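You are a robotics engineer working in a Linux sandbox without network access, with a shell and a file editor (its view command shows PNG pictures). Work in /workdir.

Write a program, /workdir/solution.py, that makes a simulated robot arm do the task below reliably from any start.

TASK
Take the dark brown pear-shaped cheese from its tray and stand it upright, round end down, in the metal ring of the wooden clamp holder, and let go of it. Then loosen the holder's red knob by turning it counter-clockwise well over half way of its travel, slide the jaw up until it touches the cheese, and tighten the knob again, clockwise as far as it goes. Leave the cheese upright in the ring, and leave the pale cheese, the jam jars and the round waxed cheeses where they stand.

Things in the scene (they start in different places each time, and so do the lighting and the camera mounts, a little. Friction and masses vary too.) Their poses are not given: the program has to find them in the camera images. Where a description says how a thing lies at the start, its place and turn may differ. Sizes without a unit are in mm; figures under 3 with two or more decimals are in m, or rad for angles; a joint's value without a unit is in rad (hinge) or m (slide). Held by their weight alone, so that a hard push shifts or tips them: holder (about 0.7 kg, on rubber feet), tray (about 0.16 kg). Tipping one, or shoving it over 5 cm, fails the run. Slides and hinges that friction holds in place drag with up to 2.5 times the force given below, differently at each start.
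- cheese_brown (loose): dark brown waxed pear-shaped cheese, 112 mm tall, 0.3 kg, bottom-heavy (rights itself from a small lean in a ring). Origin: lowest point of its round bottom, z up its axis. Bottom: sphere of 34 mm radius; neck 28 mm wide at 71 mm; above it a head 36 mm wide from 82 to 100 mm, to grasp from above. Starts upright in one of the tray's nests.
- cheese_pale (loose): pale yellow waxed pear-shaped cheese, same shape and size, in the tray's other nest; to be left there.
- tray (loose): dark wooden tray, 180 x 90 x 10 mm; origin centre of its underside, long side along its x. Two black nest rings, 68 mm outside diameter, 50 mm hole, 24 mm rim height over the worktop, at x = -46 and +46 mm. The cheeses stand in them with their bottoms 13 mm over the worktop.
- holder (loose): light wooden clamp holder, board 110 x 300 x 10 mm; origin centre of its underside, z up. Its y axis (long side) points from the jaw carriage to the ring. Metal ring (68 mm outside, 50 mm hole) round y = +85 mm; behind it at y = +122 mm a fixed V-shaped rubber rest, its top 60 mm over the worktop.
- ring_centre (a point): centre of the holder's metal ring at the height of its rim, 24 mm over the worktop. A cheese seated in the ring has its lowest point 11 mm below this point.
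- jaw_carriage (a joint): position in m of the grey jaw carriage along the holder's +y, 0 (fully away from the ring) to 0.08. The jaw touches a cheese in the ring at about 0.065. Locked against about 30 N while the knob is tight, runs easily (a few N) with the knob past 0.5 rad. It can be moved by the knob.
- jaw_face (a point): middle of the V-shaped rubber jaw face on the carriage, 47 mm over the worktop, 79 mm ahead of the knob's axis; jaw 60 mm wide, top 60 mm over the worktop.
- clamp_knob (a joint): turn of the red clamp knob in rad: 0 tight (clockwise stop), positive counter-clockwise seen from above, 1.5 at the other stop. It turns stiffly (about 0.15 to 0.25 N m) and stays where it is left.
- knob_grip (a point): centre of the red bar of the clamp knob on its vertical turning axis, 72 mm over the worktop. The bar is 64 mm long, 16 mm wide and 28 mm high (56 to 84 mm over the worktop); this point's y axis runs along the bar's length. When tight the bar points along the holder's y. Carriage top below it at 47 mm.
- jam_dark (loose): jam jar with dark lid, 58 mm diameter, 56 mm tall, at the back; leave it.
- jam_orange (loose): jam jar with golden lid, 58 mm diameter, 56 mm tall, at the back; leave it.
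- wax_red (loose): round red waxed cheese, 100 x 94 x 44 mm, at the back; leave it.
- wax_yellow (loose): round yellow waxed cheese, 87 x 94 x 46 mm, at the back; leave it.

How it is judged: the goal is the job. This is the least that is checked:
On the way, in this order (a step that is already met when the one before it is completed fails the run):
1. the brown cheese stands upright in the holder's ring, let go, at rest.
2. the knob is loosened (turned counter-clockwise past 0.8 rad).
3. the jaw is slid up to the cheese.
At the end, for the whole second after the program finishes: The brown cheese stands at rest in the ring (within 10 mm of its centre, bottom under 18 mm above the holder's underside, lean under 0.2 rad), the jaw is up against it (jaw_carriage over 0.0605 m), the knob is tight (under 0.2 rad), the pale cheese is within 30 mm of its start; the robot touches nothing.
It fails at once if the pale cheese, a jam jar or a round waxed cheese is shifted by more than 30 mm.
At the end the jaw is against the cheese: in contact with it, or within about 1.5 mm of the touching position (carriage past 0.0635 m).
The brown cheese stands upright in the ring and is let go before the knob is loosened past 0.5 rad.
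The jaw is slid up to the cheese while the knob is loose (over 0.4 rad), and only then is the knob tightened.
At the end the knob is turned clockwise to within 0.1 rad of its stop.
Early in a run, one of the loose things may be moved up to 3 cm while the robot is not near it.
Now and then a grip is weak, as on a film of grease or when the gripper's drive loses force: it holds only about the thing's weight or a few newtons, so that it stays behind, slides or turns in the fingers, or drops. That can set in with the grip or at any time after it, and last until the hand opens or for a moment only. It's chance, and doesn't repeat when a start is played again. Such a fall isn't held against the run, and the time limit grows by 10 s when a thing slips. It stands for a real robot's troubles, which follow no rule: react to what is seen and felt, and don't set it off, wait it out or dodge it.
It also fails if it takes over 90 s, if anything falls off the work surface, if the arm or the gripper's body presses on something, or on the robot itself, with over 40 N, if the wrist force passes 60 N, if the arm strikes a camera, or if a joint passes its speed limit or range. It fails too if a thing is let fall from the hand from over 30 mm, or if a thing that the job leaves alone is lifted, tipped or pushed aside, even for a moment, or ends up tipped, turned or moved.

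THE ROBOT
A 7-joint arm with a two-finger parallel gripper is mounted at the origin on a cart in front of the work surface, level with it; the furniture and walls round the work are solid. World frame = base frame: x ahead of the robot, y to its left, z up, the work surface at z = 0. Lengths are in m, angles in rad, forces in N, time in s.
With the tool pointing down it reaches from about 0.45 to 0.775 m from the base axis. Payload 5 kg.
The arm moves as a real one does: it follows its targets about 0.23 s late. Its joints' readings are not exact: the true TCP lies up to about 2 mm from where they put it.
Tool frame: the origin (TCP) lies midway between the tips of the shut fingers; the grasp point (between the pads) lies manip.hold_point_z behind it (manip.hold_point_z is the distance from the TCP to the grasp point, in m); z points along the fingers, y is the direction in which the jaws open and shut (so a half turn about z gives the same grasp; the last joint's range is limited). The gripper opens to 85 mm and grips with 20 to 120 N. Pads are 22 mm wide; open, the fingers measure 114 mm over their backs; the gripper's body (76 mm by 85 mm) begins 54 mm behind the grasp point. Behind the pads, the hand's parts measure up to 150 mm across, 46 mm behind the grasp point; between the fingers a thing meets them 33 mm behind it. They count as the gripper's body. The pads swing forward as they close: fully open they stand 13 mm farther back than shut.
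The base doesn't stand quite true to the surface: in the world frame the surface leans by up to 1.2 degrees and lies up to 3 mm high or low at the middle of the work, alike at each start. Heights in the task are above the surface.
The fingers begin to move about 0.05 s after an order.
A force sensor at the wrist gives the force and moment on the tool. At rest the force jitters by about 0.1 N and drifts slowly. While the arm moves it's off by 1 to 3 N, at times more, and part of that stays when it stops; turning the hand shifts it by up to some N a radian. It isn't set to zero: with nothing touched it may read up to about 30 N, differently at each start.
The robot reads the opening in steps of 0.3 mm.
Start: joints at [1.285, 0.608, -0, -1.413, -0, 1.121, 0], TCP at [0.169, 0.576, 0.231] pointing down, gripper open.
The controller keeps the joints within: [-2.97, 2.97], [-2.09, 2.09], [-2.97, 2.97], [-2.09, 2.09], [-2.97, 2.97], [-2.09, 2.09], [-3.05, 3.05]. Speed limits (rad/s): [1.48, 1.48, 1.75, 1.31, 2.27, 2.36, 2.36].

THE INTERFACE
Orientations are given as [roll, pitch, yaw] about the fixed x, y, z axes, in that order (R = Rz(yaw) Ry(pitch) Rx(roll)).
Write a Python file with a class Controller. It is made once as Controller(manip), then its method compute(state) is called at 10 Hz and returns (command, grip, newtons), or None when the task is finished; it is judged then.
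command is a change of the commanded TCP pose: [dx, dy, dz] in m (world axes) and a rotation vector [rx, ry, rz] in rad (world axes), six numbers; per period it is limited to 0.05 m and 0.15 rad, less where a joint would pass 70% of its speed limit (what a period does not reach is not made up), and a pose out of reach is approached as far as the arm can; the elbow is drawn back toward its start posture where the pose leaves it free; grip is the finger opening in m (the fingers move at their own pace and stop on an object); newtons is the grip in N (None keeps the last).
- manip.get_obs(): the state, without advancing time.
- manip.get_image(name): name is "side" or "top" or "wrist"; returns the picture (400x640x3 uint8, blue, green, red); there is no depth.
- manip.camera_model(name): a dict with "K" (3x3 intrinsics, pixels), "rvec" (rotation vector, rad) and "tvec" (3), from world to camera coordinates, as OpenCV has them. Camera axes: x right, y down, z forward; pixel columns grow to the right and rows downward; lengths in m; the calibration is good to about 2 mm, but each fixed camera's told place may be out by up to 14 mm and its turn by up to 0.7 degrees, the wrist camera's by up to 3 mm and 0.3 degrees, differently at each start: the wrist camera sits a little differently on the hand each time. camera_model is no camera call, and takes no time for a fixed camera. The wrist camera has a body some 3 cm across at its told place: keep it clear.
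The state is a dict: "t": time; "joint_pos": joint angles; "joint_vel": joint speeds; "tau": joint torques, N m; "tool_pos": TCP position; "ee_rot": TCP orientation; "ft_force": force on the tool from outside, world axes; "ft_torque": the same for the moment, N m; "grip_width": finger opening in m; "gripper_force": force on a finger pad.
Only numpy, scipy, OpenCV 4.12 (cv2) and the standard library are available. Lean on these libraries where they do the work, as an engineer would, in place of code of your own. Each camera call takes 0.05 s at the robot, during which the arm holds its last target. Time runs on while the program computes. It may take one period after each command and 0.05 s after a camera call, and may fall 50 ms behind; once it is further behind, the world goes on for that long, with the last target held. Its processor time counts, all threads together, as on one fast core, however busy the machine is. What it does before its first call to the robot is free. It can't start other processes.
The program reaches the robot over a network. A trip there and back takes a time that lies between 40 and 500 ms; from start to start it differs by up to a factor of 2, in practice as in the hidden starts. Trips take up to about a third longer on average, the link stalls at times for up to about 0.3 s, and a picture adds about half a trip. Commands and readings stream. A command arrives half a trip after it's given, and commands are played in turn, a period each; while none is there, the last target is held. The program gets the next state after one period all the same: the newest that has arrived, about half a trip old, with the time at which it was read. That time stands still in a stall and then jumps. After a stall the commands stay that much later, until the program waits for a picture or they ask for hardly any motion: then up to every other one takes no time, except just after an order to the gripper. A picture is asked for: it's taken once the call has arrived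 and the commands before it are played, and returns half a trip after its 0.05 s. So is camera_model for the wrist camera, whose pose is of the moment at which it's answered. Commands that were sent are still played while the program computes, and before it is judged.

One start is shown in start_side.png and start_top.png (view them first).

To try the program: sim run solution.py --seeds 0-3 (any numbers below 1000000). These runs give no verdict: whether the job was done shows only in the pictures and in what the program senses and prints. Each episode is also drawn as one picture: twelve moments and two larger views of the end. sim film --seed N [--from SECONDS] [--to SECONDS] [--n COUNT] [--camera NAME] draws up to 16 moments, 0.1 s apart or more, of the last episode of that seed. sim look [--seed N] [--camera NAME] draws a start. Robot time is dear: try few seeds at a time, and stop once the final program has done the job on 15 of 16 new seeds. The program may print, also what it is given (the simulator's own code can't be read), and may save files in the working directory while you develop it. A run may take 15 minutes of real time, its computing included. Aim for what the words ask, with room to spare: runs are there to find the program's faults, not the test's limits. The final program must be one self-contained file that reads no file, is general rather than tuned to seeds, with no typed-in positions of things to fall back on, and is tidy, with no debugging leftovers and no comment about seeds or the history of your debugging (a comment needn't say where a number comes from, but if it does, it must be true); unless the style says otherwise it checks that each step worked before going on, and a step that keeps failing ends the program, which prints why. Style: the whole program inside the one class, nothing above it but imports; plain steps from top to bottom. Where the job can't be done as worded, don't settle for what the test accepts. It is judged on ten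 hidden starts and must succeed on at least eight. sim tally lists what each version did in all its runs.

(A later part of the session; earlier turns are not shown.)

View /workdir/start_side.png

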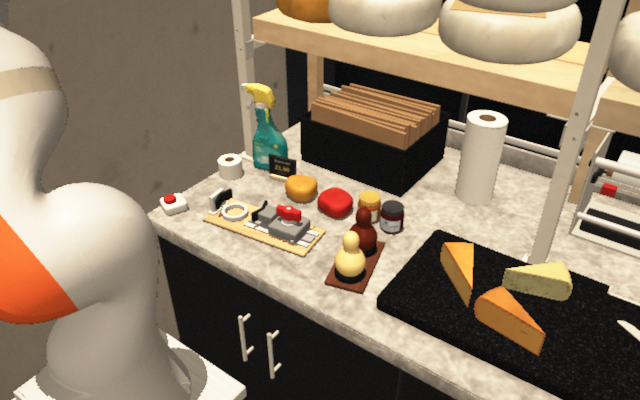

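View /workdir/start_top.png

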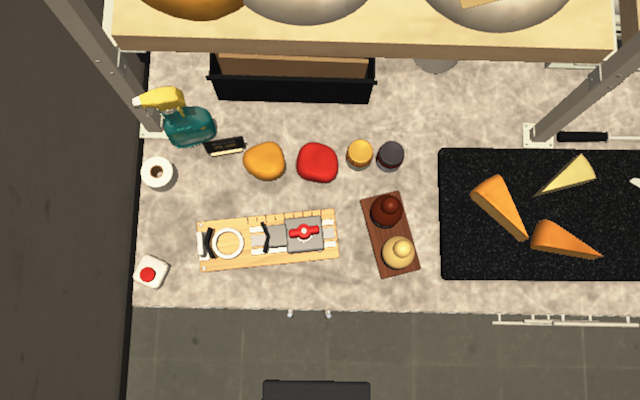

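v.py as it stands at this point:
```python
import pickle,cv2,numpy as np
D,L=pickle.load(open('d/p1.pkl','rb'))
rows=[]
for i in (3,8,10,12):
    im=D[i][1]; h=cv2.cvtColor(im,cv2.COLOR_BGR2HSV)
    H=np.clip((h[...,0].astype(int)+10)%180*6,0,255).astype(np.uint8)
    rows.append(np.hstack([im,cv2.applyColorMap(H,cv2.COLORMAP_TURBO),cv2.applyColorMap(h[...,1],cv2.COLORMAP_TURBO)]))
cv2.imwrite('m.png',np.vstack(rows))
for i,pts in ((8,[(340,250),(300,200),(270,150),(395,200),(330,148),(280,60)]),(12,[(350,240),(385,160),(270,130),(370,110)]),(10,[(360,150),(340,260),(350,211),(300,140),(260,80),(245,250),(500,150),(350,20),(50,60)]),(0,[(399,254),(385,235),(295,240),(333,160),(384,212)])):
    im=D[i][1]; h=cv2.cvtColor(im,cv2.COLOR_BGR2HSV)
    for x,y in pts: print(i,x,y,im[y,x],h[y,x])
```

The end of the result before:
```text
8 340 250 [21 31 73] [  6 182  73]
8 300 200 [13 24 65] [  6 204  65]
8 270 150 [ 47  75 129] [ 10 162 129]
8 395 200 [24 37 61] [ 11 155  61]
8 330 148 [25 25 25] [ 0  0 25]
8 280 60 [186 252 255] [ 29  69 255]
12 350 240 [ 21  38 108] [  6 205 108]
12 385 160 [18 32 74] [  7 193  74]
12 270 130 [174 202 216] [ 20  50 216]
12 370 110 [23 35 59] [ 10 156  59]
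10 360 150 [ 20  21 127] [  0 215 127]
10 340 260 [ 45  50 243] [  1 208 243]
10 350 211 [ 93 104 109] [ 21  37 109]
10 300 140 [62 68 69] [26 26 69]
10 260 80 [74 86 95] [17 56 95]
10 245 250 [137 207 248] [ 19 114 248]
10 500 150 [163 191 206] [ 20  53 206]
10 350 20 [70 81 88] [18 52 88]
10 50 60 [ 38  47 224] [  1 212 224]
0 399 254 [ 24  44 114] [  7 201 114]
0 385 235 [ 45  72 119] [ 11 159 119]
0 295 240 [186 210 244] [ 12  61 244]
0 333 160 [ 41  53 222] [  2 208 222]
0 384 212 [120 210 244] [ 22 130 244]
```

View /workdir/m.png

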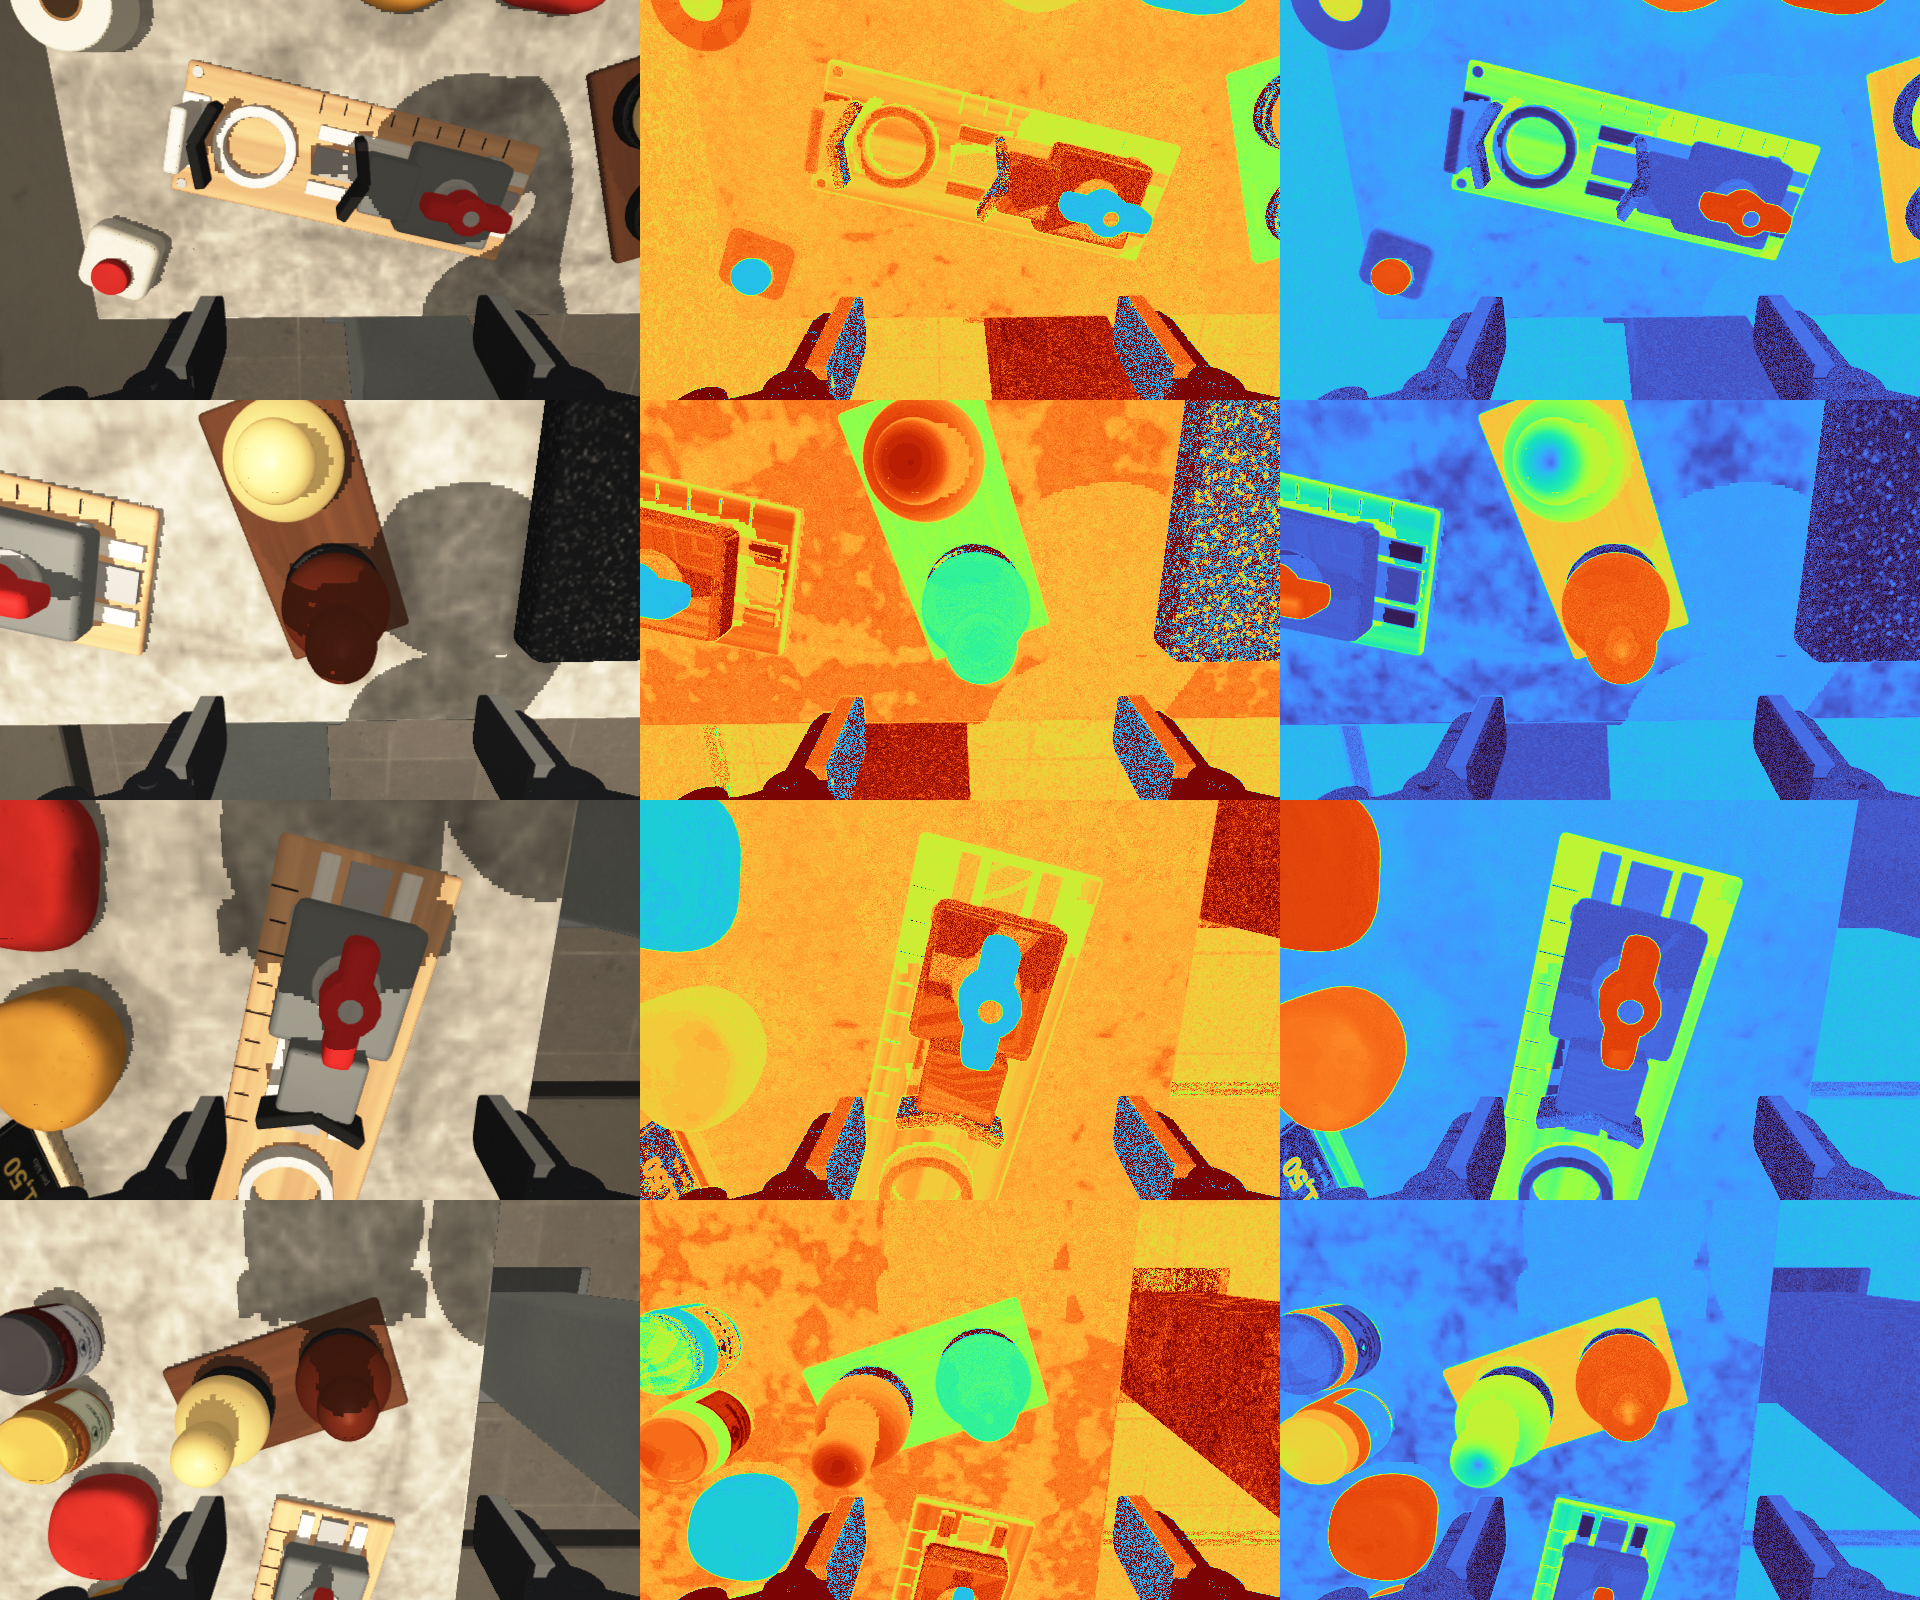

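```bash
cd /workdir; cat > v.py <<'E'
import pickle,cv2,numpy as np
D,L=pickle.load(open('d/p1.pkl','rb'))
def wb(im):
    f=im.astype(np.float32); s=f[::4,::4].reshape(-1,3); hi=s.max(1); lo=s.min(1)
    g=s[(hi<250)&(hi>110)&(lo>0.62*hi)]
    r=np.median(g/g.max(1,keepdims=True),0)
    return cv2.cvtColor(f/r/255,cv2.COLOR_BGR2HSV),r
rows=[]
for i in range(1,9):
    im=cv2.imread(f'pics/look_{i}.png'); h,r=wb(im); print(r)
    H=np.clip((h[...,0]+20)%360*3,0,255).astype(np.uint8)
    o=[im,cv2.applyColorMap(H,cv2.COLORMAP_TURBO),cv2.applyColorMap((h[...,1]*255).astype(np.uint8),cv2.COLORMAP_TURBO)]
    rows.append(np.hstack([x[120:310,140:470] for x in o]))
    m=(h[...,1]>.5)&(h[...,2]<.7)&(h[...,2]>.15); m[:170]=0;m[:,:340]=0;m[:,460:]=0
    print(np.histogram(h[...,0][m],np.arange(0,26,2))[0],np.histogram(h[...,1][m],np.arange(.5,.9,.03))[0])
cv2.imwrite('m.png',np.hstack([np.vstack(rows[:4]),np.vstack(rows[4:])]))
a=cv2.resize(D[8][1][130:300,260:430],None,fx=4,fy=4,interpolation=cv2.INTER_CUBIC)
b=cv2.resize(D[10][1][120:290,260:430],None,fx=4,fy=4,interpolation=cv2.INTER_CUBIC)
c=cv2.resize(D[12][1][130:300,140:310],None,fx=4,fy=4,interpolation=cv2.INTER_CUBIC)
cv2.imwrite('m2.png',np.hstack([a,b,c]))
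E
python3 v.py
```

View /workdir/m.png

View /workdir/m2.png

```text
[0.75879395 0.90082645 1.        ]
[ 33   3   0   1   7  99 569 140  33 301 547  33] [730 133  62  21  23  35 155 470 131   9   0   0   0]
[0.75      0.9111111 1.       ]
[  0   0   1   2   9 253 409 118 110 703 212   4] [794 177  55  10  20  27  81 387 218  42  10   0   0]
[0.78070176 0.9358974  1.        ]
[  1   1   2   2  17 386 327 112 695 635   3   2] [179 994 164  67  22  18  23 168 455  81  15   1   0]
[0.7731481 0.8986175 1.       ]
[  6   6   0   1   6 118 537 105 107 803 107   1] [880 102  32  19  21  41 176 423  95   8   0   0   0]
[0.78205127 0.9372385  1.        ]
[   5    1    2    2   12  398  350  119 1222  217    6    6] [  70 1229  175   65   15   18   21   47  352  309   34    4    1]
[0.77056277 0.9322034  1.        ]
[  6   1   1   4  34 471 233  59 432 980  28   7] [ 160 1065  154   84   25   22   24   75  382  215   40   12    3]
[0.7826087 0.9047619 1.       ]
[  0   0   0   0   5 106  33   0   1   1   7   0] [48 80 25  0  0  0  0  0  0  0  0  0  0]
[0.76363635 0.9025641  1.        ]
[  0   0   0   2   6 137 501 137  74 938 488   8] [  45 1034  314  101   27   20   21   61  255  302   81   29    6]
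```

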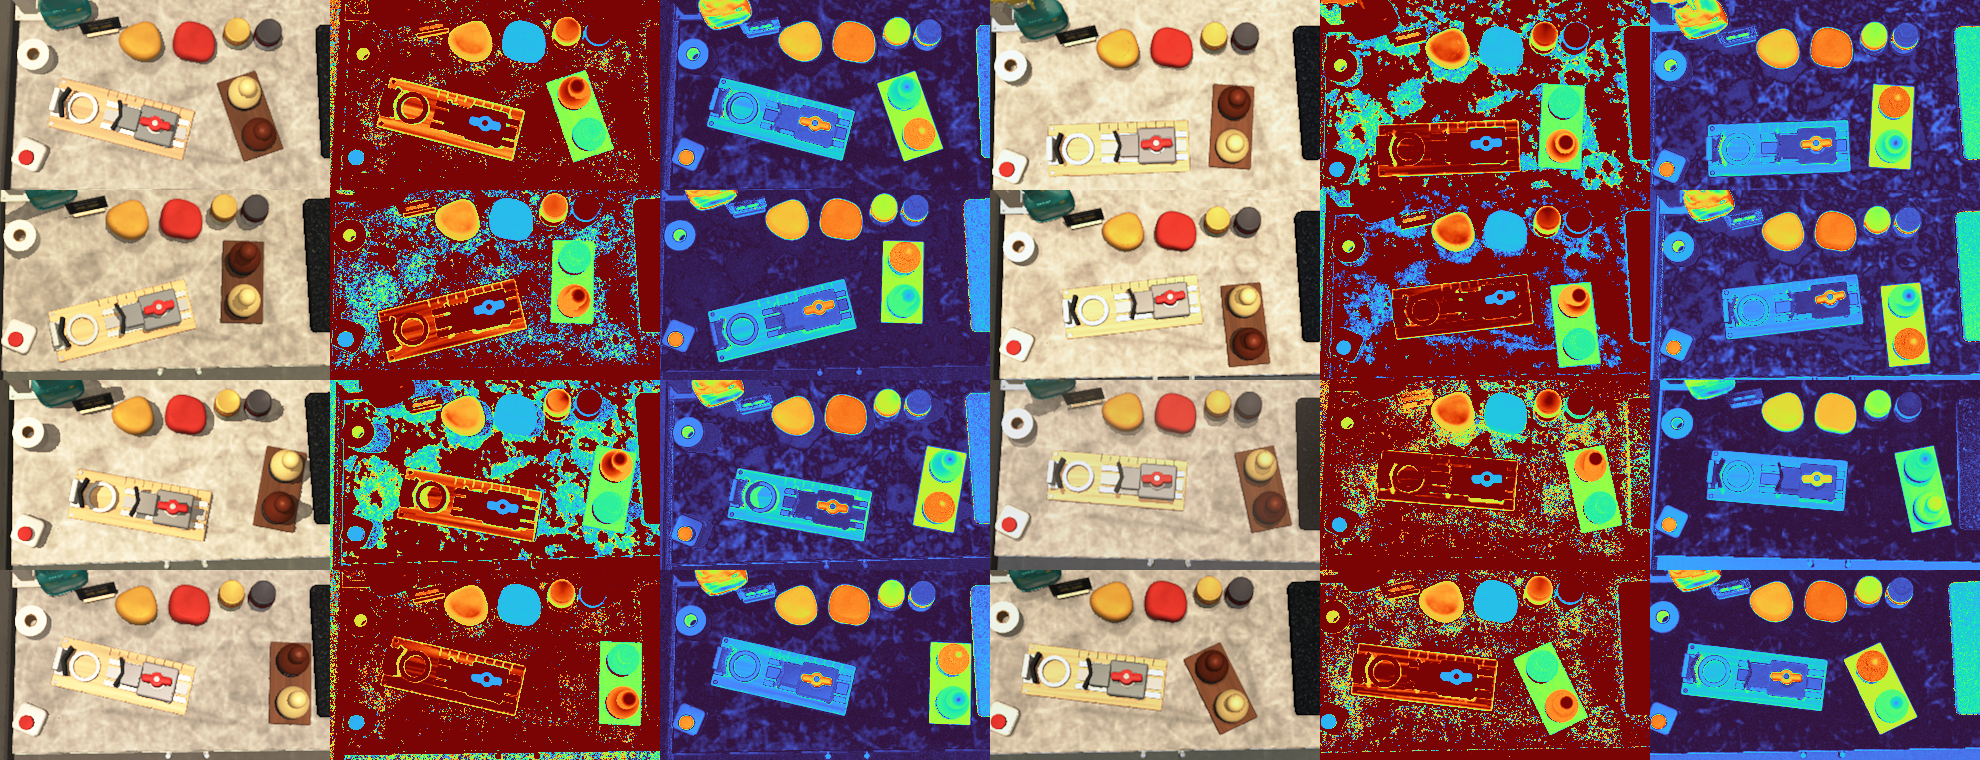

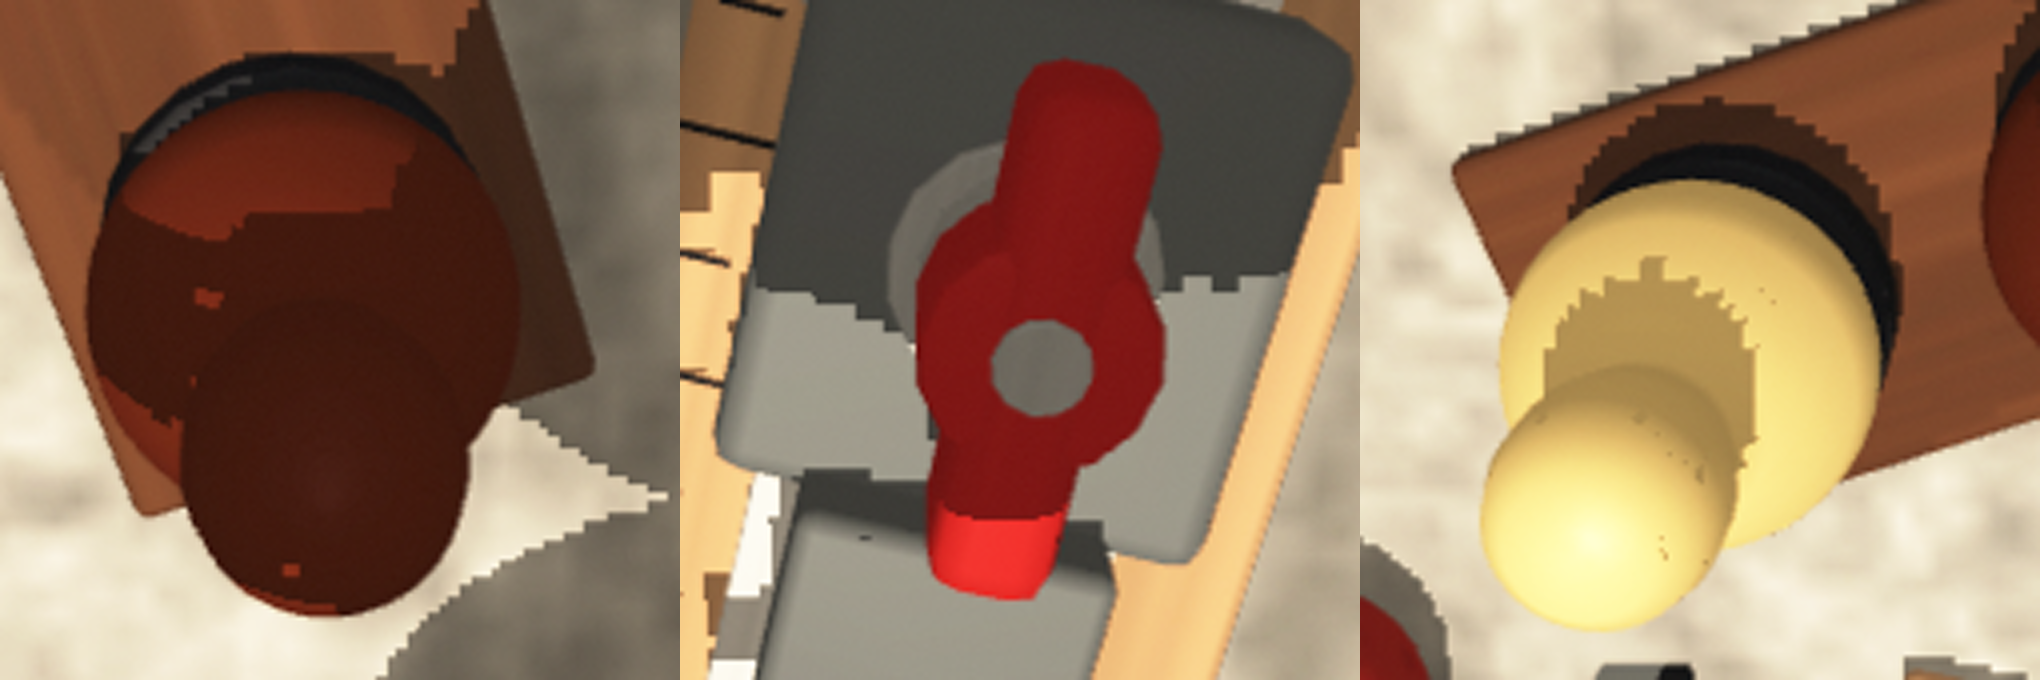

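```bash
cd /workdir; cat > vis.py <<'E'
import cv2
import numpy as np
from scipy.optimize import least_squares
from scipy.spatial.transform import Rotation


class Controller:
    CHEESE = np.array([[0.034, 0.034], [0.071, 0.014], [0.087, 0.018], [0.094, 0.018]])
#VIS
    # ------------------------------------------------------------------ vision

    def make_view(self, image, K, rot, eye):
        """Bundle a picture's colour maps with its camera (rot: camera to world)."""
        haze = np.percentile(image[::4, ::4].min(axis=2), 1) - 10
        bgr = np.maximum(image.astype(np.float32) - np.float32(haze), 1)
        hue, sat, val = cv2.split(cv2.cvtColor(cv2.GaussianBlur(bgr, (0, 0), 0.6), cv2.COLOR_BGR2HSV))
        hue = (hue + 180) % 360 - 180
        return dict(K=K, rot=rot, eye=eye, val=val,
                    red=(hue > -15) & (hue < 6.5) & (sat > 0.6) & (val > 45),
                    brown=(hue > 7) & (hue < 17.5) & (sat > 0.69) & (val > 25),
                    wood=np.minimum(sat, 0.6) * (val > 45))

    def project(self, view, points):
        p = (points - view["eye"]) @ view["rot"] @ view["K"].T
        return p[..., :2] / p[..., 2:]

    def rays(self, view, pixels):
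        d = np.c_[pixels, np.ones(len(pixels))] @ np.linalg.inv(view["K"]).T @ view["rot"].T
        return d / np.linalg.norm(d, axis=1, keepdims=True)

    def at_height(self, view, pixels, z):
        d = self.rays(view, pixels)
        return view["eye"] + d * ((z - view["eye"][2]) / d[:, 2])[:, None]

    def sample(self, view, layer, points):
        """Values of a picture layer at an n x m grid of world points; NaN outside it."""
        px = self.project(view, points).astype(np.float32)
        return cv2.remap(layer, px, None, cv2.INTER_LINEAR, borderValue=np.nan)

    def blobs(self, view, colour, z):
        """Outline pixels, centre, length, width and direction of each patch, as if at height z."""
        mask = cv2.morphologyEx(view[colour].astype(np.uint8), cv2.MORPH_OPEN, np.ones((3, 3)))
        found = []
        for c in cv2.findContours(mask, cv2.RETR_EXTERNAL, cv2.CHAIN_APPROX_NONE)[0]:
            if len(c) < 30:
                continue
            m = cv2.moments(np.float32(self.at_height(view, c[:, 0], z)[:, :2] * 1000))
            if m["m00"] < 200:
                continue
            spread, axes = np.linalg.eigh(np.array([[m["mu20"], m["mu11"]], [m["mu11"], m["mu02"]]]) / m["m00"])
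            width, length = 0.004 * np.sqrt(np.abs(spread))
            found.append(dict(outline=c[:, 0], length=length, width=width,
                              centre=np.array([m["m10"] / m["m00"] / 1000, m["m01"] / m["m00"] / 1000, z]),
                              yaw=np.arctan2(axes[1, 1], axes[0, 1])))
        return found

    def walls(self, half_x, half_y, radii, z_box, z_round):
        """Upright walls of a box and of rings, as rows (x, y, nx, ny, z low, z high)."""
        rows = []
        for s in (-1, 1):
            rows += [(x, s * half_y, 0, s, *z_box) for x in np.linspace(-0.9, 0.9, 30) * half_x]
            rows += [(s * half_x, y, s, 0, *z_box) for y in np.linspace(-0.8, 0.8, 12) * half_y]
        return rows

    def place_walls(self, view, walls, pose):
        """World points and normals of the wall edges that show against the background."""
        turn = Rotation.from_euler("z", pose[3])
        points = turn.apply(walls[:, :3] * [1, 1, 0]) + pose[:3]
        normals = turn.apply(walls[:, 2:5] * [1, 1, 0])
        facing = np.sum((view["eye"] - points) * normals, axis=1) > 0
        points[:, 2] += np.where(facing, walls[:, 4], walls[:, 5])
        return points, normals

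    def fit_walls(self, view, layer, walls, pose, height_sigma):
        """Refine pose (x, y, z, yaw) on the layer's edges. Returns it and which walls match."""
        z0 = pose[2]
        for reach in (0.006, 0.003, 0.002):
            points, normals = self.place_walls(view, walls, pose)
            steps = np.arange(-reach - 0.001, reach + 0.0011, 0.0002)
            profile = self.sample(view, layer, points[:, None] + steps[:, None] * normals[:, None])
            drop = np.nan_to_num(profile[:, :-10] - profile[:, 10:]) * walls[:, 6:]
            peak = drop.max(axis=1)
            weight = np.maximum(drop - 0.7 * peak[:, None], 0) + 1e-9
            offset = weight @ steps[5:-5] / weight.sum(axis=1)
            seen = peak > 0.05
            if seen.sum() < 12:
                return pose, np.zeros(len(walls), bool)
            pixels = self.project(view, points + offset[:, None] * normals)

            def misses(p):
                pts, nrm = self.place_walls(view, walls, p)
                return np.sum((self.at_height(view, pixels, pts[:, 2]) - pts) * nrm, axis=1) / 0.0005

            pose = least_squares(lambda p: np.r_[misses(p)[seen], (p[2] - z0) / height_sigma], pose,
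                                 loss="cauchy", x_scale=[1, 1, 1, 10], max_nfev=12).x
        return pose, seen & (np.abs(misses(pose)) < 3)

    def holder_walls(self):
        """Rows (x, y, nx, ny, z low, z high, contrast) from the ring's centre, x along the holder."""
        rows = []
        for s in (-1, 1):
            rows += [(x, s * 0.055, 0, s, 0.001, 0.010, 1) for x in np.linspace(-0.225, 0.055, 30)]
            rows += [(-0.085 + s * 0.15, y, s, 0, 0.001, 0.010, 1) for y in np.linspace(-0.048, 0.048, 12)]
        for a in np.arange(32) * np.pi / 16:
            c, s = np.cos(a), np.sin(a)
            rows += [(0.034 * c, 0.034 * s, c, s, 0.010, 0.024, -1),
                     (0.025 * c, 0.025 * s, -c, -s, 0.010, 0.024, -1)]
        return np.array(rows)

    def knob_walls(self):
        rows = []
        for s in (-1, 1):
            for t in (-1, 1):
                rows += [(t * x, s * 0.008, 0, s, 0.058, 0.082, 1) for x in np.linspace(0.02, 0.027, 6)]
            rows += [(s * 0.032, y, s, 0, 0.058, 0.082, 1) for y in (-0.002, 0, 0.002)]
        for a in np.arange(16) * np.pi / 8:
            c, s = np.cos(a), np.sin(a)
            rows.append((0.006 * c, 0.006 * s, c, s, 0.085, 0.086, -1))
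        return np.array(rows)

    def find_holder(self, view, guess, reach):
        """Pose (ring x, ring y, worktop z, heading) within reach of the guess, or None."""
        walls = self.holder_walls()
        grid = np.arange(-reach, reach + 1e-6, 0.004)
        shifts = np.array([(x, y, 0) for x in grid for y in grid])
        layer = cv2.GaussianBlur(view["wood"], (0, 0), 1.5)
        best, pose = -np.inf, None
        for turn in 4 * grid[::2]:
            points, normals = self.place_walls(view, walls, guess + [0, 0, 0, turn])
            points = points + shifts[:, None]
            drop = self.sample(view, layer, points - 0.004 * normals) - self.sample(view, layer, points + 0.004 * normals)
            score = np.clip(np.nan_to_num(drop) * walls[:, 6], -0.12, 0.12).sum(axis=1)
            if score.max() > best:
                best, pose = score.max(), guess + np.r_[shifts[score.argmax()], turn]
        pose, matched = self.fit_walls(view, view["wood"], walls, pose, 0.003)
        self.dbg=(matched.sum(),best)
        return pose if matched.sum() >= 40 else None

    def find_knob(self, view, z):
        """Pose (x, y, worktop z, direction of the bar) of the knob, or None."""
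        bars = [b for b in self.blobs(view, "red", z + 0.072)
                if 0.05 < b["length"] < 0.1 and 0.015 < b["width"] < 0.62 * b["length"]]
        if not bars:
            return None
        bar = min(bars, key=lambda b: abs(b["length"] - 0.07))
        pose, matched = self.fit_walls(view, view["red"].astype(np.float32), self.knob_walls(),
                                       np.r_[bar["centre"][:2], z, bar["yaw"]], 0.0002)
        self.dbg=(matched.sum(),bar['length'],bar['width'],bar['centre'],bar['yaw'])
        return pose if matched.sum() >= 25 else None

    def find_cheese(self, view, z):
        """Centre of the brown cheese's round bottom and its axis, or None."""
        patches = [b for b in self.blobs(view, "brown", z + 0.05) if 0.045 < b["width"] < 0.11]
        if not patches:
            return None
        patch = max(patches, key=lambda b: b["width"])
        rays = self.rays(view, patch["outline"][::2])
        heights, radii = self.CHEESE.T

        def misses(p):
            axis = Rotation.from_rotvec([p[3], p[4], 0]).apply([0, 0, 1])
            centres = p[:3] + np.outer(heights - 0.034, axis) - view["eye"]
            gaps = np.linalg.norm(np.cross(rays[:, None], centres), axis=2) - radii
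            return (gaps.min(axis=1) + 0.0004) / 0.0007

        fit = least_squares(misses, np.r_[patch["centre"], 0, 0], loss="soft_l1", x_scale=[1, 1, 1, 20, 20], max_nfev=30)
        self.dbg=np.percentile(np.abs(fit.fun),[50,80,95])
        return fit.x[:3], Rotation.from_rotvec([*fit.x[3:], 0]).apply([0, 0, 1])
E
cat > v.py <<'E'
import pickle,cv2,numpy as np,time
from vis import *
np.set_printoptions(precision=4,suppress=True,linewidth=200)
D,L=pickle.load(open('d/p1.pkl','rb'))
c=Controller();out=[]
for i in (0,3,4,5,8,9,10,12):
    n,im,cm,st=D[i]; R=cv2.Rodrigues(np.array(cm['rvec'],float))[0]
    v=c.make_view(im,np.array(cm['K']),R.T,-R.T@np.array(cm['tvec']).ravel()); o=im.copy()
    o[v['brown']]=(150,60,0)
    def dr(p,col):
        for q in c.project(v,p): cv2.circle(o,tuple(int(round(x)) for x in q),1,col,-1)
    t=time.time();h=c.find_holder(v,np.array([.5575,.2607,0,1.31]),.04); print(i,'H',h,c.dbg,time.time()-t)
    if h is not None: dr(c.place_walls(v,c.holder_walls(),h)[0],(0,160,0))
    t=time.time();k=c.find_knob(v,0); print('  K',k,c.dbg,time.time()-t)
    if k is not None: dr(c.place_walls(v,c.knob_walls(),k)[0],(255,255,0))
    t=time.time();k=c.find_cheese(v,0); print('  C',k,c.dbg,time.time()-t)
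    out.append(o)
out.append(out[0]*0)
cv2.imwrite('m.png',np.vstack([np.hstack(out[i:i+3]) for i in (0,3,6)]))
E
python3 v.py
```

View /workdir/m.png

```text
0 H [0.5584 0.2619 0.0048 1.317 ] (np.int64(139), np.float64(16.894716395437715)) 0.13518428802490234
  K [ 0.5178  0.1025 -0.      1.3401] (np.int64(42), np.float64(0.06419720034294202), np.float64(0.02391652301127458), array([0.5183, 0.1029, 0.072 ]), np.float64(1.3383380424555087)) 0.023149728775024414
  C (array([ 0.5026, -0.1163,  0.0134]), array([0., 0., 1.])) [0.6347 1.1124 1.6537] 0.010554313659667969
3 H [ 0.5474  0.245  -0.0034  1.3332] (np.int64(144), np.float64(17.04161289095878)) 0.08101558685302734
  K [ 0.5103  0.0854 -0.      1.3373] (np.int64(36), np.float64(0.07037262794988254), np.float64(0.02905474483367781), array([0.5099, 0.0851, 0.072 ]), np.float64(1.2958978315589307)) 0.016012191772460938
  C None (np.int64(36), np.float64(0.07037262794988254), np.float64(0.02905474483367781), array([0.5099, 0.0851, 0.072 ]), np.float64(1.2958978315589307)) 0.0002694129943847656
4 H [ 0.5478  0.2437 -0.003   1.3344] (np.int64(125), np.float64(12.80056602180004)) 0.08226895332336426
  K None (np.int64(0), np.float64(0.05244521953336205), np.float64(0.030159848235087064), array([0.514 , 0.0983, 0.072 ]), np.float64(1.0046629784191474)) 0.0012187957763671875
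  C None (np.int64(0), np.float64(0.05244521953336205), np.float64(0.030159848235087064), array([0.514 , 0.0983, 0.072 ]), np.float64(1.0046629784191474)) 0.0002315044403076172
5 H [ 0.5468  0.2478 -0.0031  1.3342] (np.int64(42), np.float64(5.090139783620835)) 0.10599374771118164
  K [ 0.5093  0.0852 -0.      1.406 ] (np.int64(30), np.float64(0.07323126531293682), np.float64(0.030255698192748155), array([0.5093, 0.0856, 0.072 ]), np.float64(1.466629005237855)) 0.041970252990722656
  C (array([ 0.4899, -0.1119,  0.0424]), array([ 0.0054, -0.0125,  0.9999])) [0.253  0.4762 0.84  ] 0.015774011611938477
8 H None (np.int64(28), np.float64(2.9709375581145285)) 0.11135387420654297
  K None (np.int64(28), np.float64(2.9709375581145285)) 0.0007302761077880859
  C (array([ 0.4904, -0.1124,  0.0427]), array([-0.0001, -0.0159,  0.9999])) [0.2586 0.4784 0.8124] 0.011916875839233398
9 H [ 0.5494  0.247  -0.0023  1.3316] (np.int64(122), np.float64(13.708823482326407)) 0.12464523315429688
  K [ 0.5107  0.0862 -0.      1.3674] (np.int64(34), np.float64(0.05549277600401916), np.float64(0.027028334751741306), array([0.5108, 0.0901, 0.072 ]), np.float64(1.3349526127992604)) 0.023804903030395508
  C None (np.int64(34), np.float64(0.05549277600401916), np.float64(0.027028334751741306), array([0.5108, 0.0901, 0.072 ]), np.float64(1.3349526127992604)) 0.0004775524139404297
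10 H [ 0.5495  0.2466 -0.001   1.3319] (np.int64(84), np.float64(12.074682360626756)) 0.16135621070861816
  K [ 0.5105  0.0853 -0.0001  1.3641] (np.int64(46), np.float64(0.06972770612462774), np.float64(0.02663231543909974), array([0.5104, 0.087 , 0.072 ]), np.float64(1.394181889662882)) 0.028095245361328125
  C None (np.int64(46), np.float64(0.06972770612462774), np.float64(0.02663231543909974), array([0.5104, 0.087 , 0.072 ]), np.float64(1.394181889662882)) 0.00042891502380371094
12 H None (np.int64(32), np.float64(3.84)) 0.11138463020324707
  K None (np.int64(32), np.float64(3.84)) 0.0008783340454101562
  C (array([ 0.4912, -0.1101,  0.043 ]), array([ 0.0027, -0.0171,  0.9999])) [0.2616 0.4322 0.6978] 0.010823965072631836
```

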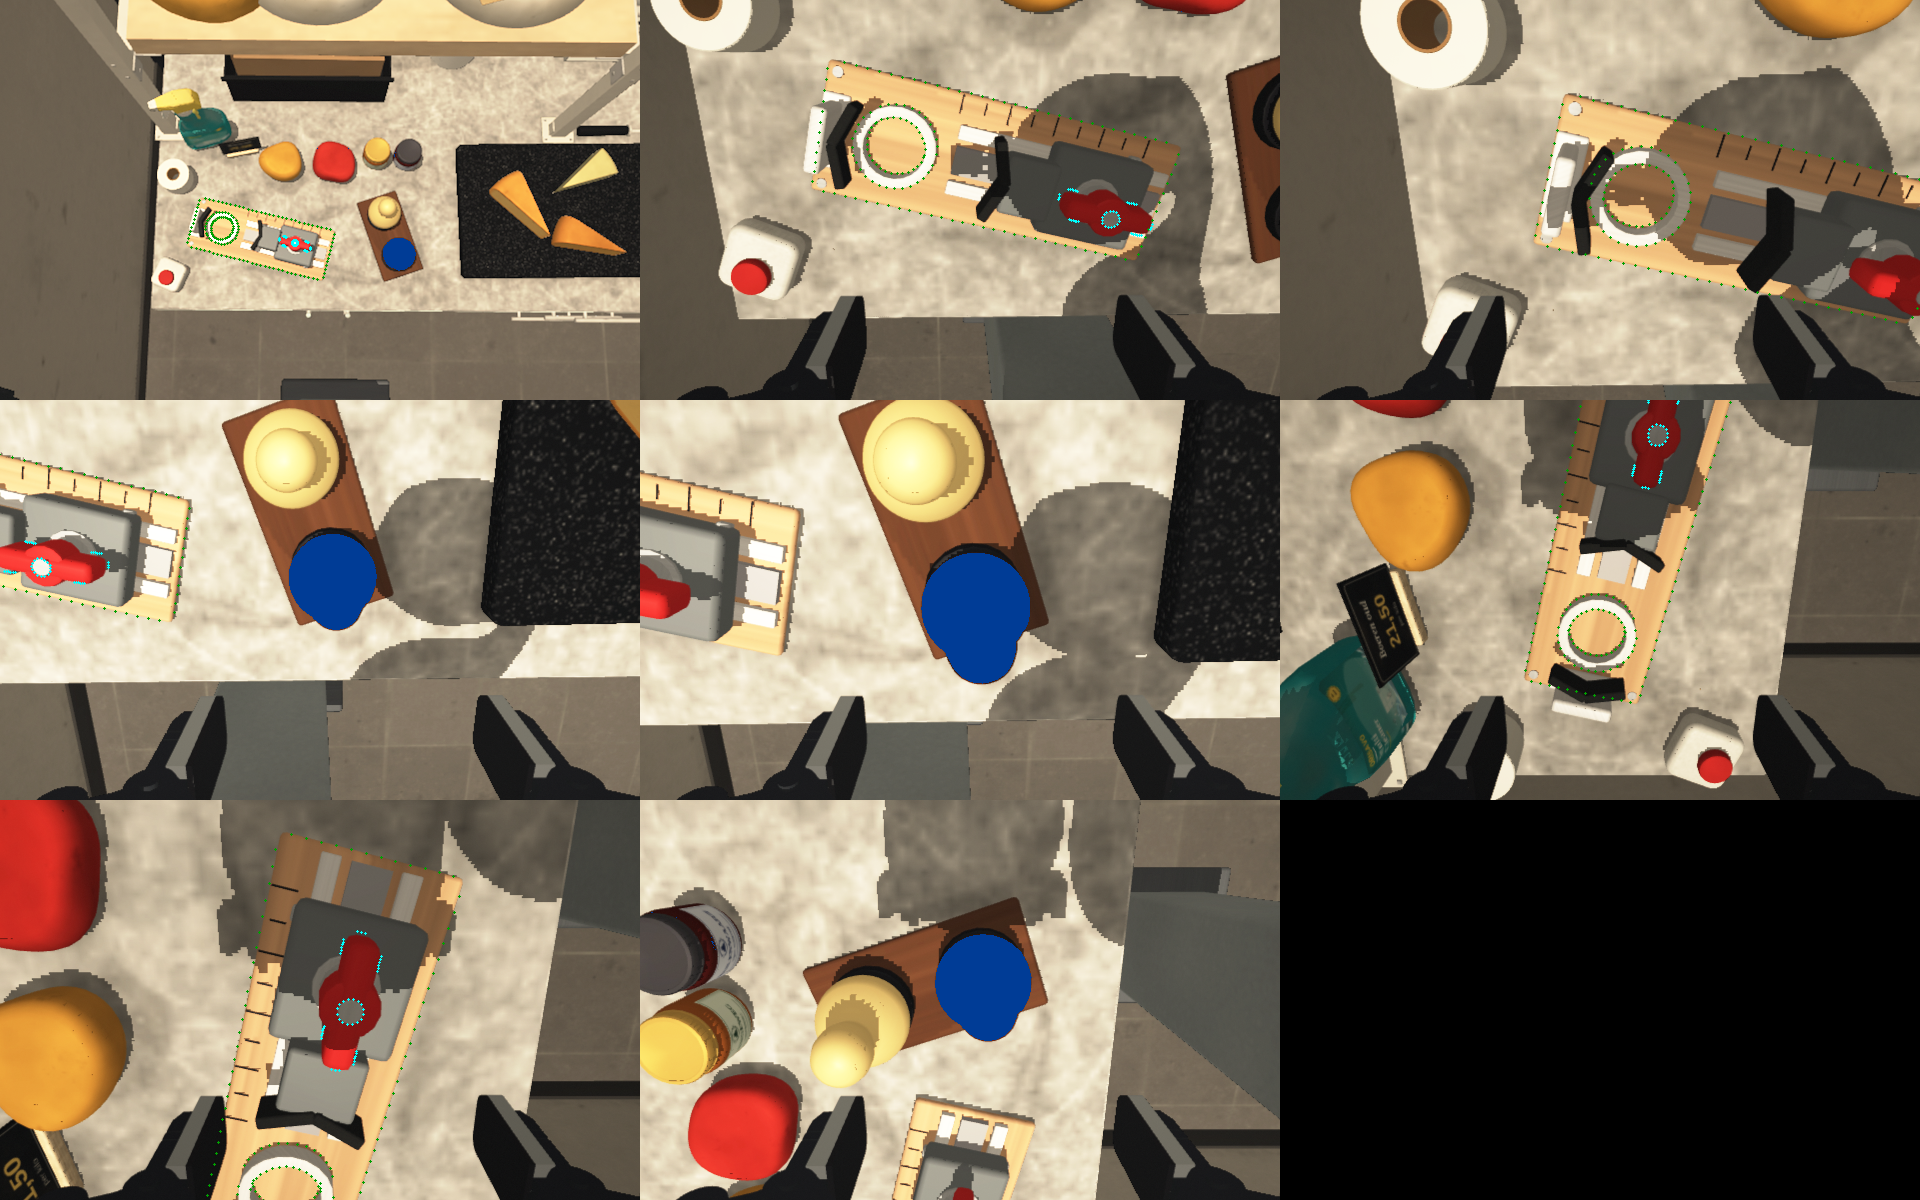

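```bash
cd /workdir; cat > v2.py <<'E'
import pickle,cv2,numpy as np,time
from vis import *
np.set_printoptions(precision=4,suppress=True,linewidth=200)
D,L=pickle.load(open('d/p1.pkl','rb'))
c=Controller();V=[]
for i in (3,5,9,10):
    n,im,cm,st=D[i]; R=cv2.Rodrigues(np.array(cm['rvec'],float))[0]
    V.append(c.make_view(im,np.array(cm['K']),R.T,-R.T@np.array(cm['tvec']).ravel()))
W=c.knob_walls()
for zl,zh in ((.058,.082),(.062,.08),(.066,.08),(.066,.083),(.07,.082),(.06,.076)):
  for zc in (.085,.087):
    w=W.copy(); w[:-16,4]=zl; w[:-16,5]=zh; w[-16:,4]=zc; w[-16:,5]=zc+.001; c.knob_walls=lambda:w
    o=[]
    for v in V:
        k=c.find_knob(v,-.003); o+=[k[3],c.dbg[0]]
    print(zl,zh,zc,np.array(o))
E
python3 v2.py
cat > head.py <<'E'
import cv2
import numpy as np
from scipy.optimize import least_squares
from scipy.spatial.transform import Rotation


class Controller:
    CHEESE = np.array([[0.034, 0.034], [0.071, 0.014], [0.087, 0.018], [0.094, 0.018]])

    def __init__(self, manip):
        self.manip = manip
        self.opening, self.newtons = 0.085, 40
        self.steps = self.job()

    def compute(self, state):
        self.state = state
        return next(self.steps, None)

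    def note(self,*a): pass

    def job(self):
        self.pose = np.r_[self.state["tool_pos"], self.state["ee_rot"][2]]
        eye = self.camera("wrist")
        hand = Rotation.from_euler("xyz", self.state["ee_rot"]).as_matrix()
        self.mount = eye[0], hand.T @ eye[1], hand.T @ (eye[2] - self.state["tool_pos"])
        top = self.make_view(self.manip.get_image("top"), *self.camera("top"))
        knob = self.find_knob(top, 0)
        cheese = max(self.blobs(top,"brown",0.05),key=lambda b:b["width"])["centre"]
        a = knob[3] % np.pi
        u = np.array([np.cos(a), np.sin(a), 0])
        holder = np.r_[knob[:3] + 0.165 * u, a]
        yield from self.move([*(holder[:3] - 0.085 * u)[:2], 0.22, 0], 0.35)
        view = yield from self.look()
        holder = self.find_holder(view, holder, 0.048)
        knob = self.find_knob(view, holder[2])
        self.note('holder',holder,knob)
        yield from self.move([*cheese[:2], 0.18, 0], 0.3)
        view = yield from self.look()
        c, ax = self.find_cheese(view, holder[2])
        self.note('cheese',c,ax)
        g = c + 0.054 * ax - [0, 0, 0.0187]
        yield from self.move([*g[:2], 0.14, 0], 0.2)
        yield from self.move([*g, 0], 0.1)
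        yield from self.settle()
        yield from self.grip(0.0, 40)
        self.note('gripped')
        yield from self.move([*g[:2], g[2]+0.085, 0], 0.15)
        u = np.array([np.cos(holder[3]), np.sin(holder[3]), 0])
        yield from self.move([*(holder[:2] - [0.03,0]), g[2]+0.085, 0], 0.25)
        view = yield from self.look()
        h2 = self.find_holder(view, holder, 0.036)
        c2, ax = self.find_cheese(view, 0.09)
        self.note('holder',h2,self.dbg,'inhand',c2-self.pose[:3],c-g,ax)
        holder = h2
        seat = holder[:3] + [0, 0, 0.047] - (c - g)
        yield from self.move([*(seat - 0.004 * u + [0, 0, 0.05]), 0], 0.15)
        yield from self.move([*(seat - 0.004 * u + [0, 0, 0.009]), 0], 0.08)
        yield from self.move([*(seat + [0, 0, 0.003]), 0], 0.03)
        yield from self.settle()
        f0 = self.state["ft_force"].copy()
        self.note('creep',seat)
        while self.pose[2] > seat[2] - 0.004 and self.state["ft_force"][2] - f0[2] < 3:
            yield self.order(self.pose - [0, 0, 0.0003, 0])
        yield from self.settle()
        self.note('down')
        yield from self.grip(0.07, 40)
        yield from self.move([*self.pose[:2], 0.16, 0], 0.15)
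        view = yield from self.look()
        self.note('placed',self.find_cheese(view, holder[2]),self.find_holder(view, holder, 0.008))
        self.opening=0.05
        y0 = holder[3] - np.pi
        yield from self.move([*knob[:2], 0.16, y0 + 1.3], 0.25)
        view = yield from self.look()
        k1 = self.find_knob(view, holder[2]); h1=self.find_holder(view, holder, 0.008)
        yield from self.move([*knob[:2], 0.16, y0], 0.25)
        view = yield from self.look()
        k2 = self.find_knob(view, holder[2]); h2=self.find_holder(view, holder, 0.008)
        z1, z2 = complex(*k1[:2]), complex(*k2[:2])
        e = (z1 - z2) / (np.exp(1.3j) - 1)
        k = z2 - e
        self.note('knob',k1,k2,e,h1,h2,self.find_cheese(view, holder[2]))
        k = np.array([k.real, k.imag, holder[2] + 0.058])
        yield from self.move([*k, y0], 0.12)
        yield from self.settle()
        yield from self.grip(0.0, 70)
        self.note('knob gripped')
        yield from self.move([*k, y0 + 1.3], 0.1, 0.6)
        view = yield from self.look()
        self.note('loose')
        gap = (h2[:2] - k2[:2]) @ u[:2] - 0.115
        yield from self.move([*(k + (gap - 0.005) * u), y0 + 1.3], 0.03)
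        yield from self.settle()
        self.note('near',gap)
        for i in range(30):
            yield self.order(self.pose + np.r_[0.0003 * u, 0])
        view = yield from self.look()
        self.note('pushed')
        yield from self.move([*self.pose[:3], y0 + 0.08], 0.1, 0.6)
        for i in range(16):
            yield self.order(self.pose - [0, 0, 0, 0.008])
        yield from self.settle()
        self.note('tight')
        yield from self.grip(0.05, 40)
        yield from self.move([*self.pose[:2], 0.16, y0], 0.15)
        view = yield from self.look()
        self.note('end',self.find_knob(view, holder[2]),self.find_holder(view, holder, 0.02),self.find_cheese(view, holder[2]))

    def order(self, pose):
        step = np.asarray(pose, float) - self.pose
        self.pose = self.pose + step
        return np.r_[step[:3], 0, 0, step[3]], self.opening, self.newtons

    def move(self, goal, speed, turn_speed=1.0):
        start, way = self.pose, np.asarray(goal) - self.pose
        n = int(10 * max(np.linalg.norm(way[:3]) / speed, abs(way[3]) / turn_speed)) + 3
        for i in range(1, n + 1):
            yield self.order(start + way * (1 - np.cos(np.pi * i / n)) / 2)

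    def settle(self):
        for i in range(16):
            yield self.order(self.pose)
            if i>2 and np.linalg.norm(self.state["tool_pos"] - self.pose[:3]) < 0.0004 and np.abs(self.state["joint_vel"]).max() < 0.02:
                return

    def grip(self, opening, newtons):
        self.opening, self.newtons = opening, newtons
        for i in range(15):
            yield self.order(self.pose)

    def camera(self, name):
        model = self.manip.camera_model(name)
        rot = cv2.Rodrigues(np.array(model["rvec"], float))[0].T
        return np.array(model["K"]), rot, -rot @ np.ravel(model["tvec"])

    def look(self):
        yield from self.settle()
        image = self.manip.get_image("wrist")
        self.state = self.manip.get_obs()
        hand = Rotation.from_euler("xyz", self.state["ee_rot"]).as_matrix()
        K, rot, eye = self.mount
        return self.make_view(image, K, hand @ rot, self.state["tool_pos"] + hand @ eye)

E
cat > wrap.py <<'E'

import pickle as _pk, os as _os
np.set_printoptions(precision=4,suppress=True,linewidth=220)
_Base=Controller
class Controller(_Base):
    def __init__(s,m):
        s._L=[]; s._V=[]; s._N=[]; s._id=None
        super().__init__(m)
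    def note(s,*a):
        print('%.1f'%s.state['t'],*a); s._N.append((len(s._L),a[0]))
    def make_view(s,*a):
        s._V.append((s.state['t'],a)); return super().make_view(*a)
    def compute(s,st):
        r=None
        try:
            r=super().compute(st)
            s._L.append((st,s.pose.copy(),s.opening))
            return r
        finally:
            if r is None:
                s._id='%08d'%(abs(st['tool_pos'][0]*1e8+s._L[0][0]['ft_force'][0]*1e6)%1e8)
                print('log',s._id); _pk.dump((s._L,s._V,s._N),open('d/%s.pkl'%s._id,'wb'))
E
cat > plot.py <<'E'
import pickle,sys,numpy as np,cv2
np.set_printoptions(precision=2,suppress=True,linewidth=220)
L,V,N=pickle.load(open('d/%s.pkl'%sys.argv[1],'rb')); N=dict(N)
im=[v[1][0].copy() for v in V]
for i,v in zip(im,V): cv2.putText(i,'%.1f'%v[0],(5,25),0,.8,(255,0,255),2)
while len(im)%3: im.append(im[0]*0)
cv2.imwrite('m.png',np.vstack([np.hstack(im[i:i+3]) for i in range(0,len(im),3)]))
if len(sys.argv)>2:
  a,b=map(float,sys.argv[2:4]); k=int(sys.argv[4]) if len(sys.argv)>4 else 1; f0=None
  for i,(s,p,o) in enumerate(L):
    if a<=s['t']<=b:
        if f0 is None: f0=s['ft_force'];t0=s['ft_torque']
        if i in N: print('--',N[i])
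        if i%k==0: print('%.1f cmd %6.1f %6.1f %6.1f %6.3f err %5.1f %5.1f %5.1f %6.3f F %5.1f %5.1f %5.1f T %5.2f %5.2f %5.2f w %.1f g %.0f'%(s['t'],*p[:3]*1e3,p[3],*(s['tool_pos']-p[:3])*1e3,s['ee_rot'][2]-p[3],*(s['ft_force']-f0),*(s['ft_torque']-t0),s['grip_width']*1e3,s['gripper_force']))
E
(cat head.py; sed -n '/^#VIS/,$p' vis.py | tail -n +2; cat wrap.py) > dev.py; sim run dev.py --seeds 1
```

```text
0.058 0.082 0.085 [ 1.4058 37.      1.3675 32.      1.3647 35.      1.3624 46.    ]
0.058 0.082 0.087 [ 1.3715 34.      1.3714 29.      1.367  35.      1.3614 46.    ]
0.062 0.08 0.085 [ 1.3695 46.      1.3688 43.      1.3641 34.      1.3636 46.    ]
0.062 0.08 0.087 [ 1.3682 46.      1.3679 43.      1.3678 34.      1.3633 46.    ]
0.066 0.08 0.085 [ 1.3694 46.      1.3701 42.      1.361  34.      1.3649 46.    ]
0.066 0.08 0.087 [ 1.3646 46.      1.3727 43.      1.3633 34.      1.3642 46.    ]
0.066 0.083 0.085 [ 1.3688 46.      1.3679 42.      1.3595 34.      1.3649 46.    ]
0.066 0.083 0.087 [ 1.3694 46.      1.3688 43.      1.3621 34.      1.3629 46.    ]
0.07 0.082 0.085 [ 1.3702 42.      1.3676 34.      1.3541 34.      1.3655 46.    ]
0.07 0.082 0.087 [ 1.3668 46.      1.3739 43.      1.3575 34.      1.365  46.    ]
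0.06 0.076 0.085 [ 1.3655 44.      1.3705 43.      1.363  36.      1.3622 43.    ]
0.06 0.076 0.087 [ 1.3653 39.      1.3718 38.      1.3649 36.      1.3629 43.    ]
seed 1: ran (53.98 s, 0.3 s of it while the program computed)
  peaks (forces smoothed over 0.04 s; joint_speed as a share of its limit): {'wrist_N': 45.11, 'joint_speed': 0.47}
  printed:
    3.9 holder [ 0.481   0.2284 -0.0033  1.7984] [ 0.5193  0.0633 -0.0033  1.8226]
    7.1 cheese [ 0.5998 -0.1075  0.0355] [-0.0143 -0.0235  0.9996]
    10.6 gripped
    14.1 holder [ 0.4819  0.2274 -0.0025  1.799 ] [ 1.0028  3.2427 10.3311] inhand [-0.0013  0.0025 -0.0398] [ 0.0008  0.0013 -0.0353] [-0.075  -0.0273  0.9968]
    16.4 creep [0.4811 0.2261 0.0798]
    18.4 down
    21.5 placed (array([0.479 , 0.2268, 0.041 ]), array([-0.0172, -0.0089,  0.9998])) [ 0.4838  0.2155 -0.004   1.7987]
    26.9 knob [ 0.5195  0.0633 -0.0026  1.8627] [ 0.5221  0.0627 -0.0026  1.821 ] (0.0016415671491867454+0.0013939639148242196j) [ 0.4806  0.2299 -0.0029  1.8   ] [ 0.4842  0.2278 -0.0021  1.7974] None
    31.0 knob gripped
    35.2 loose
    38.8 near 0.05437447793838983
    43.6 pushed
    49.1 tight
    52.5 end [ 0.5095  0.1177 -0.0026  1.8002] [ 0.4861  0.2191 -0.003   1.7975] (array([0.4796, 0.2462, 0.0333]), array([ 0.0226, -0.0364,  0.9991]))
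    log 53261256
seed 1 drawn, picture: /workdir/pics/film_3_1.png
1 run
```

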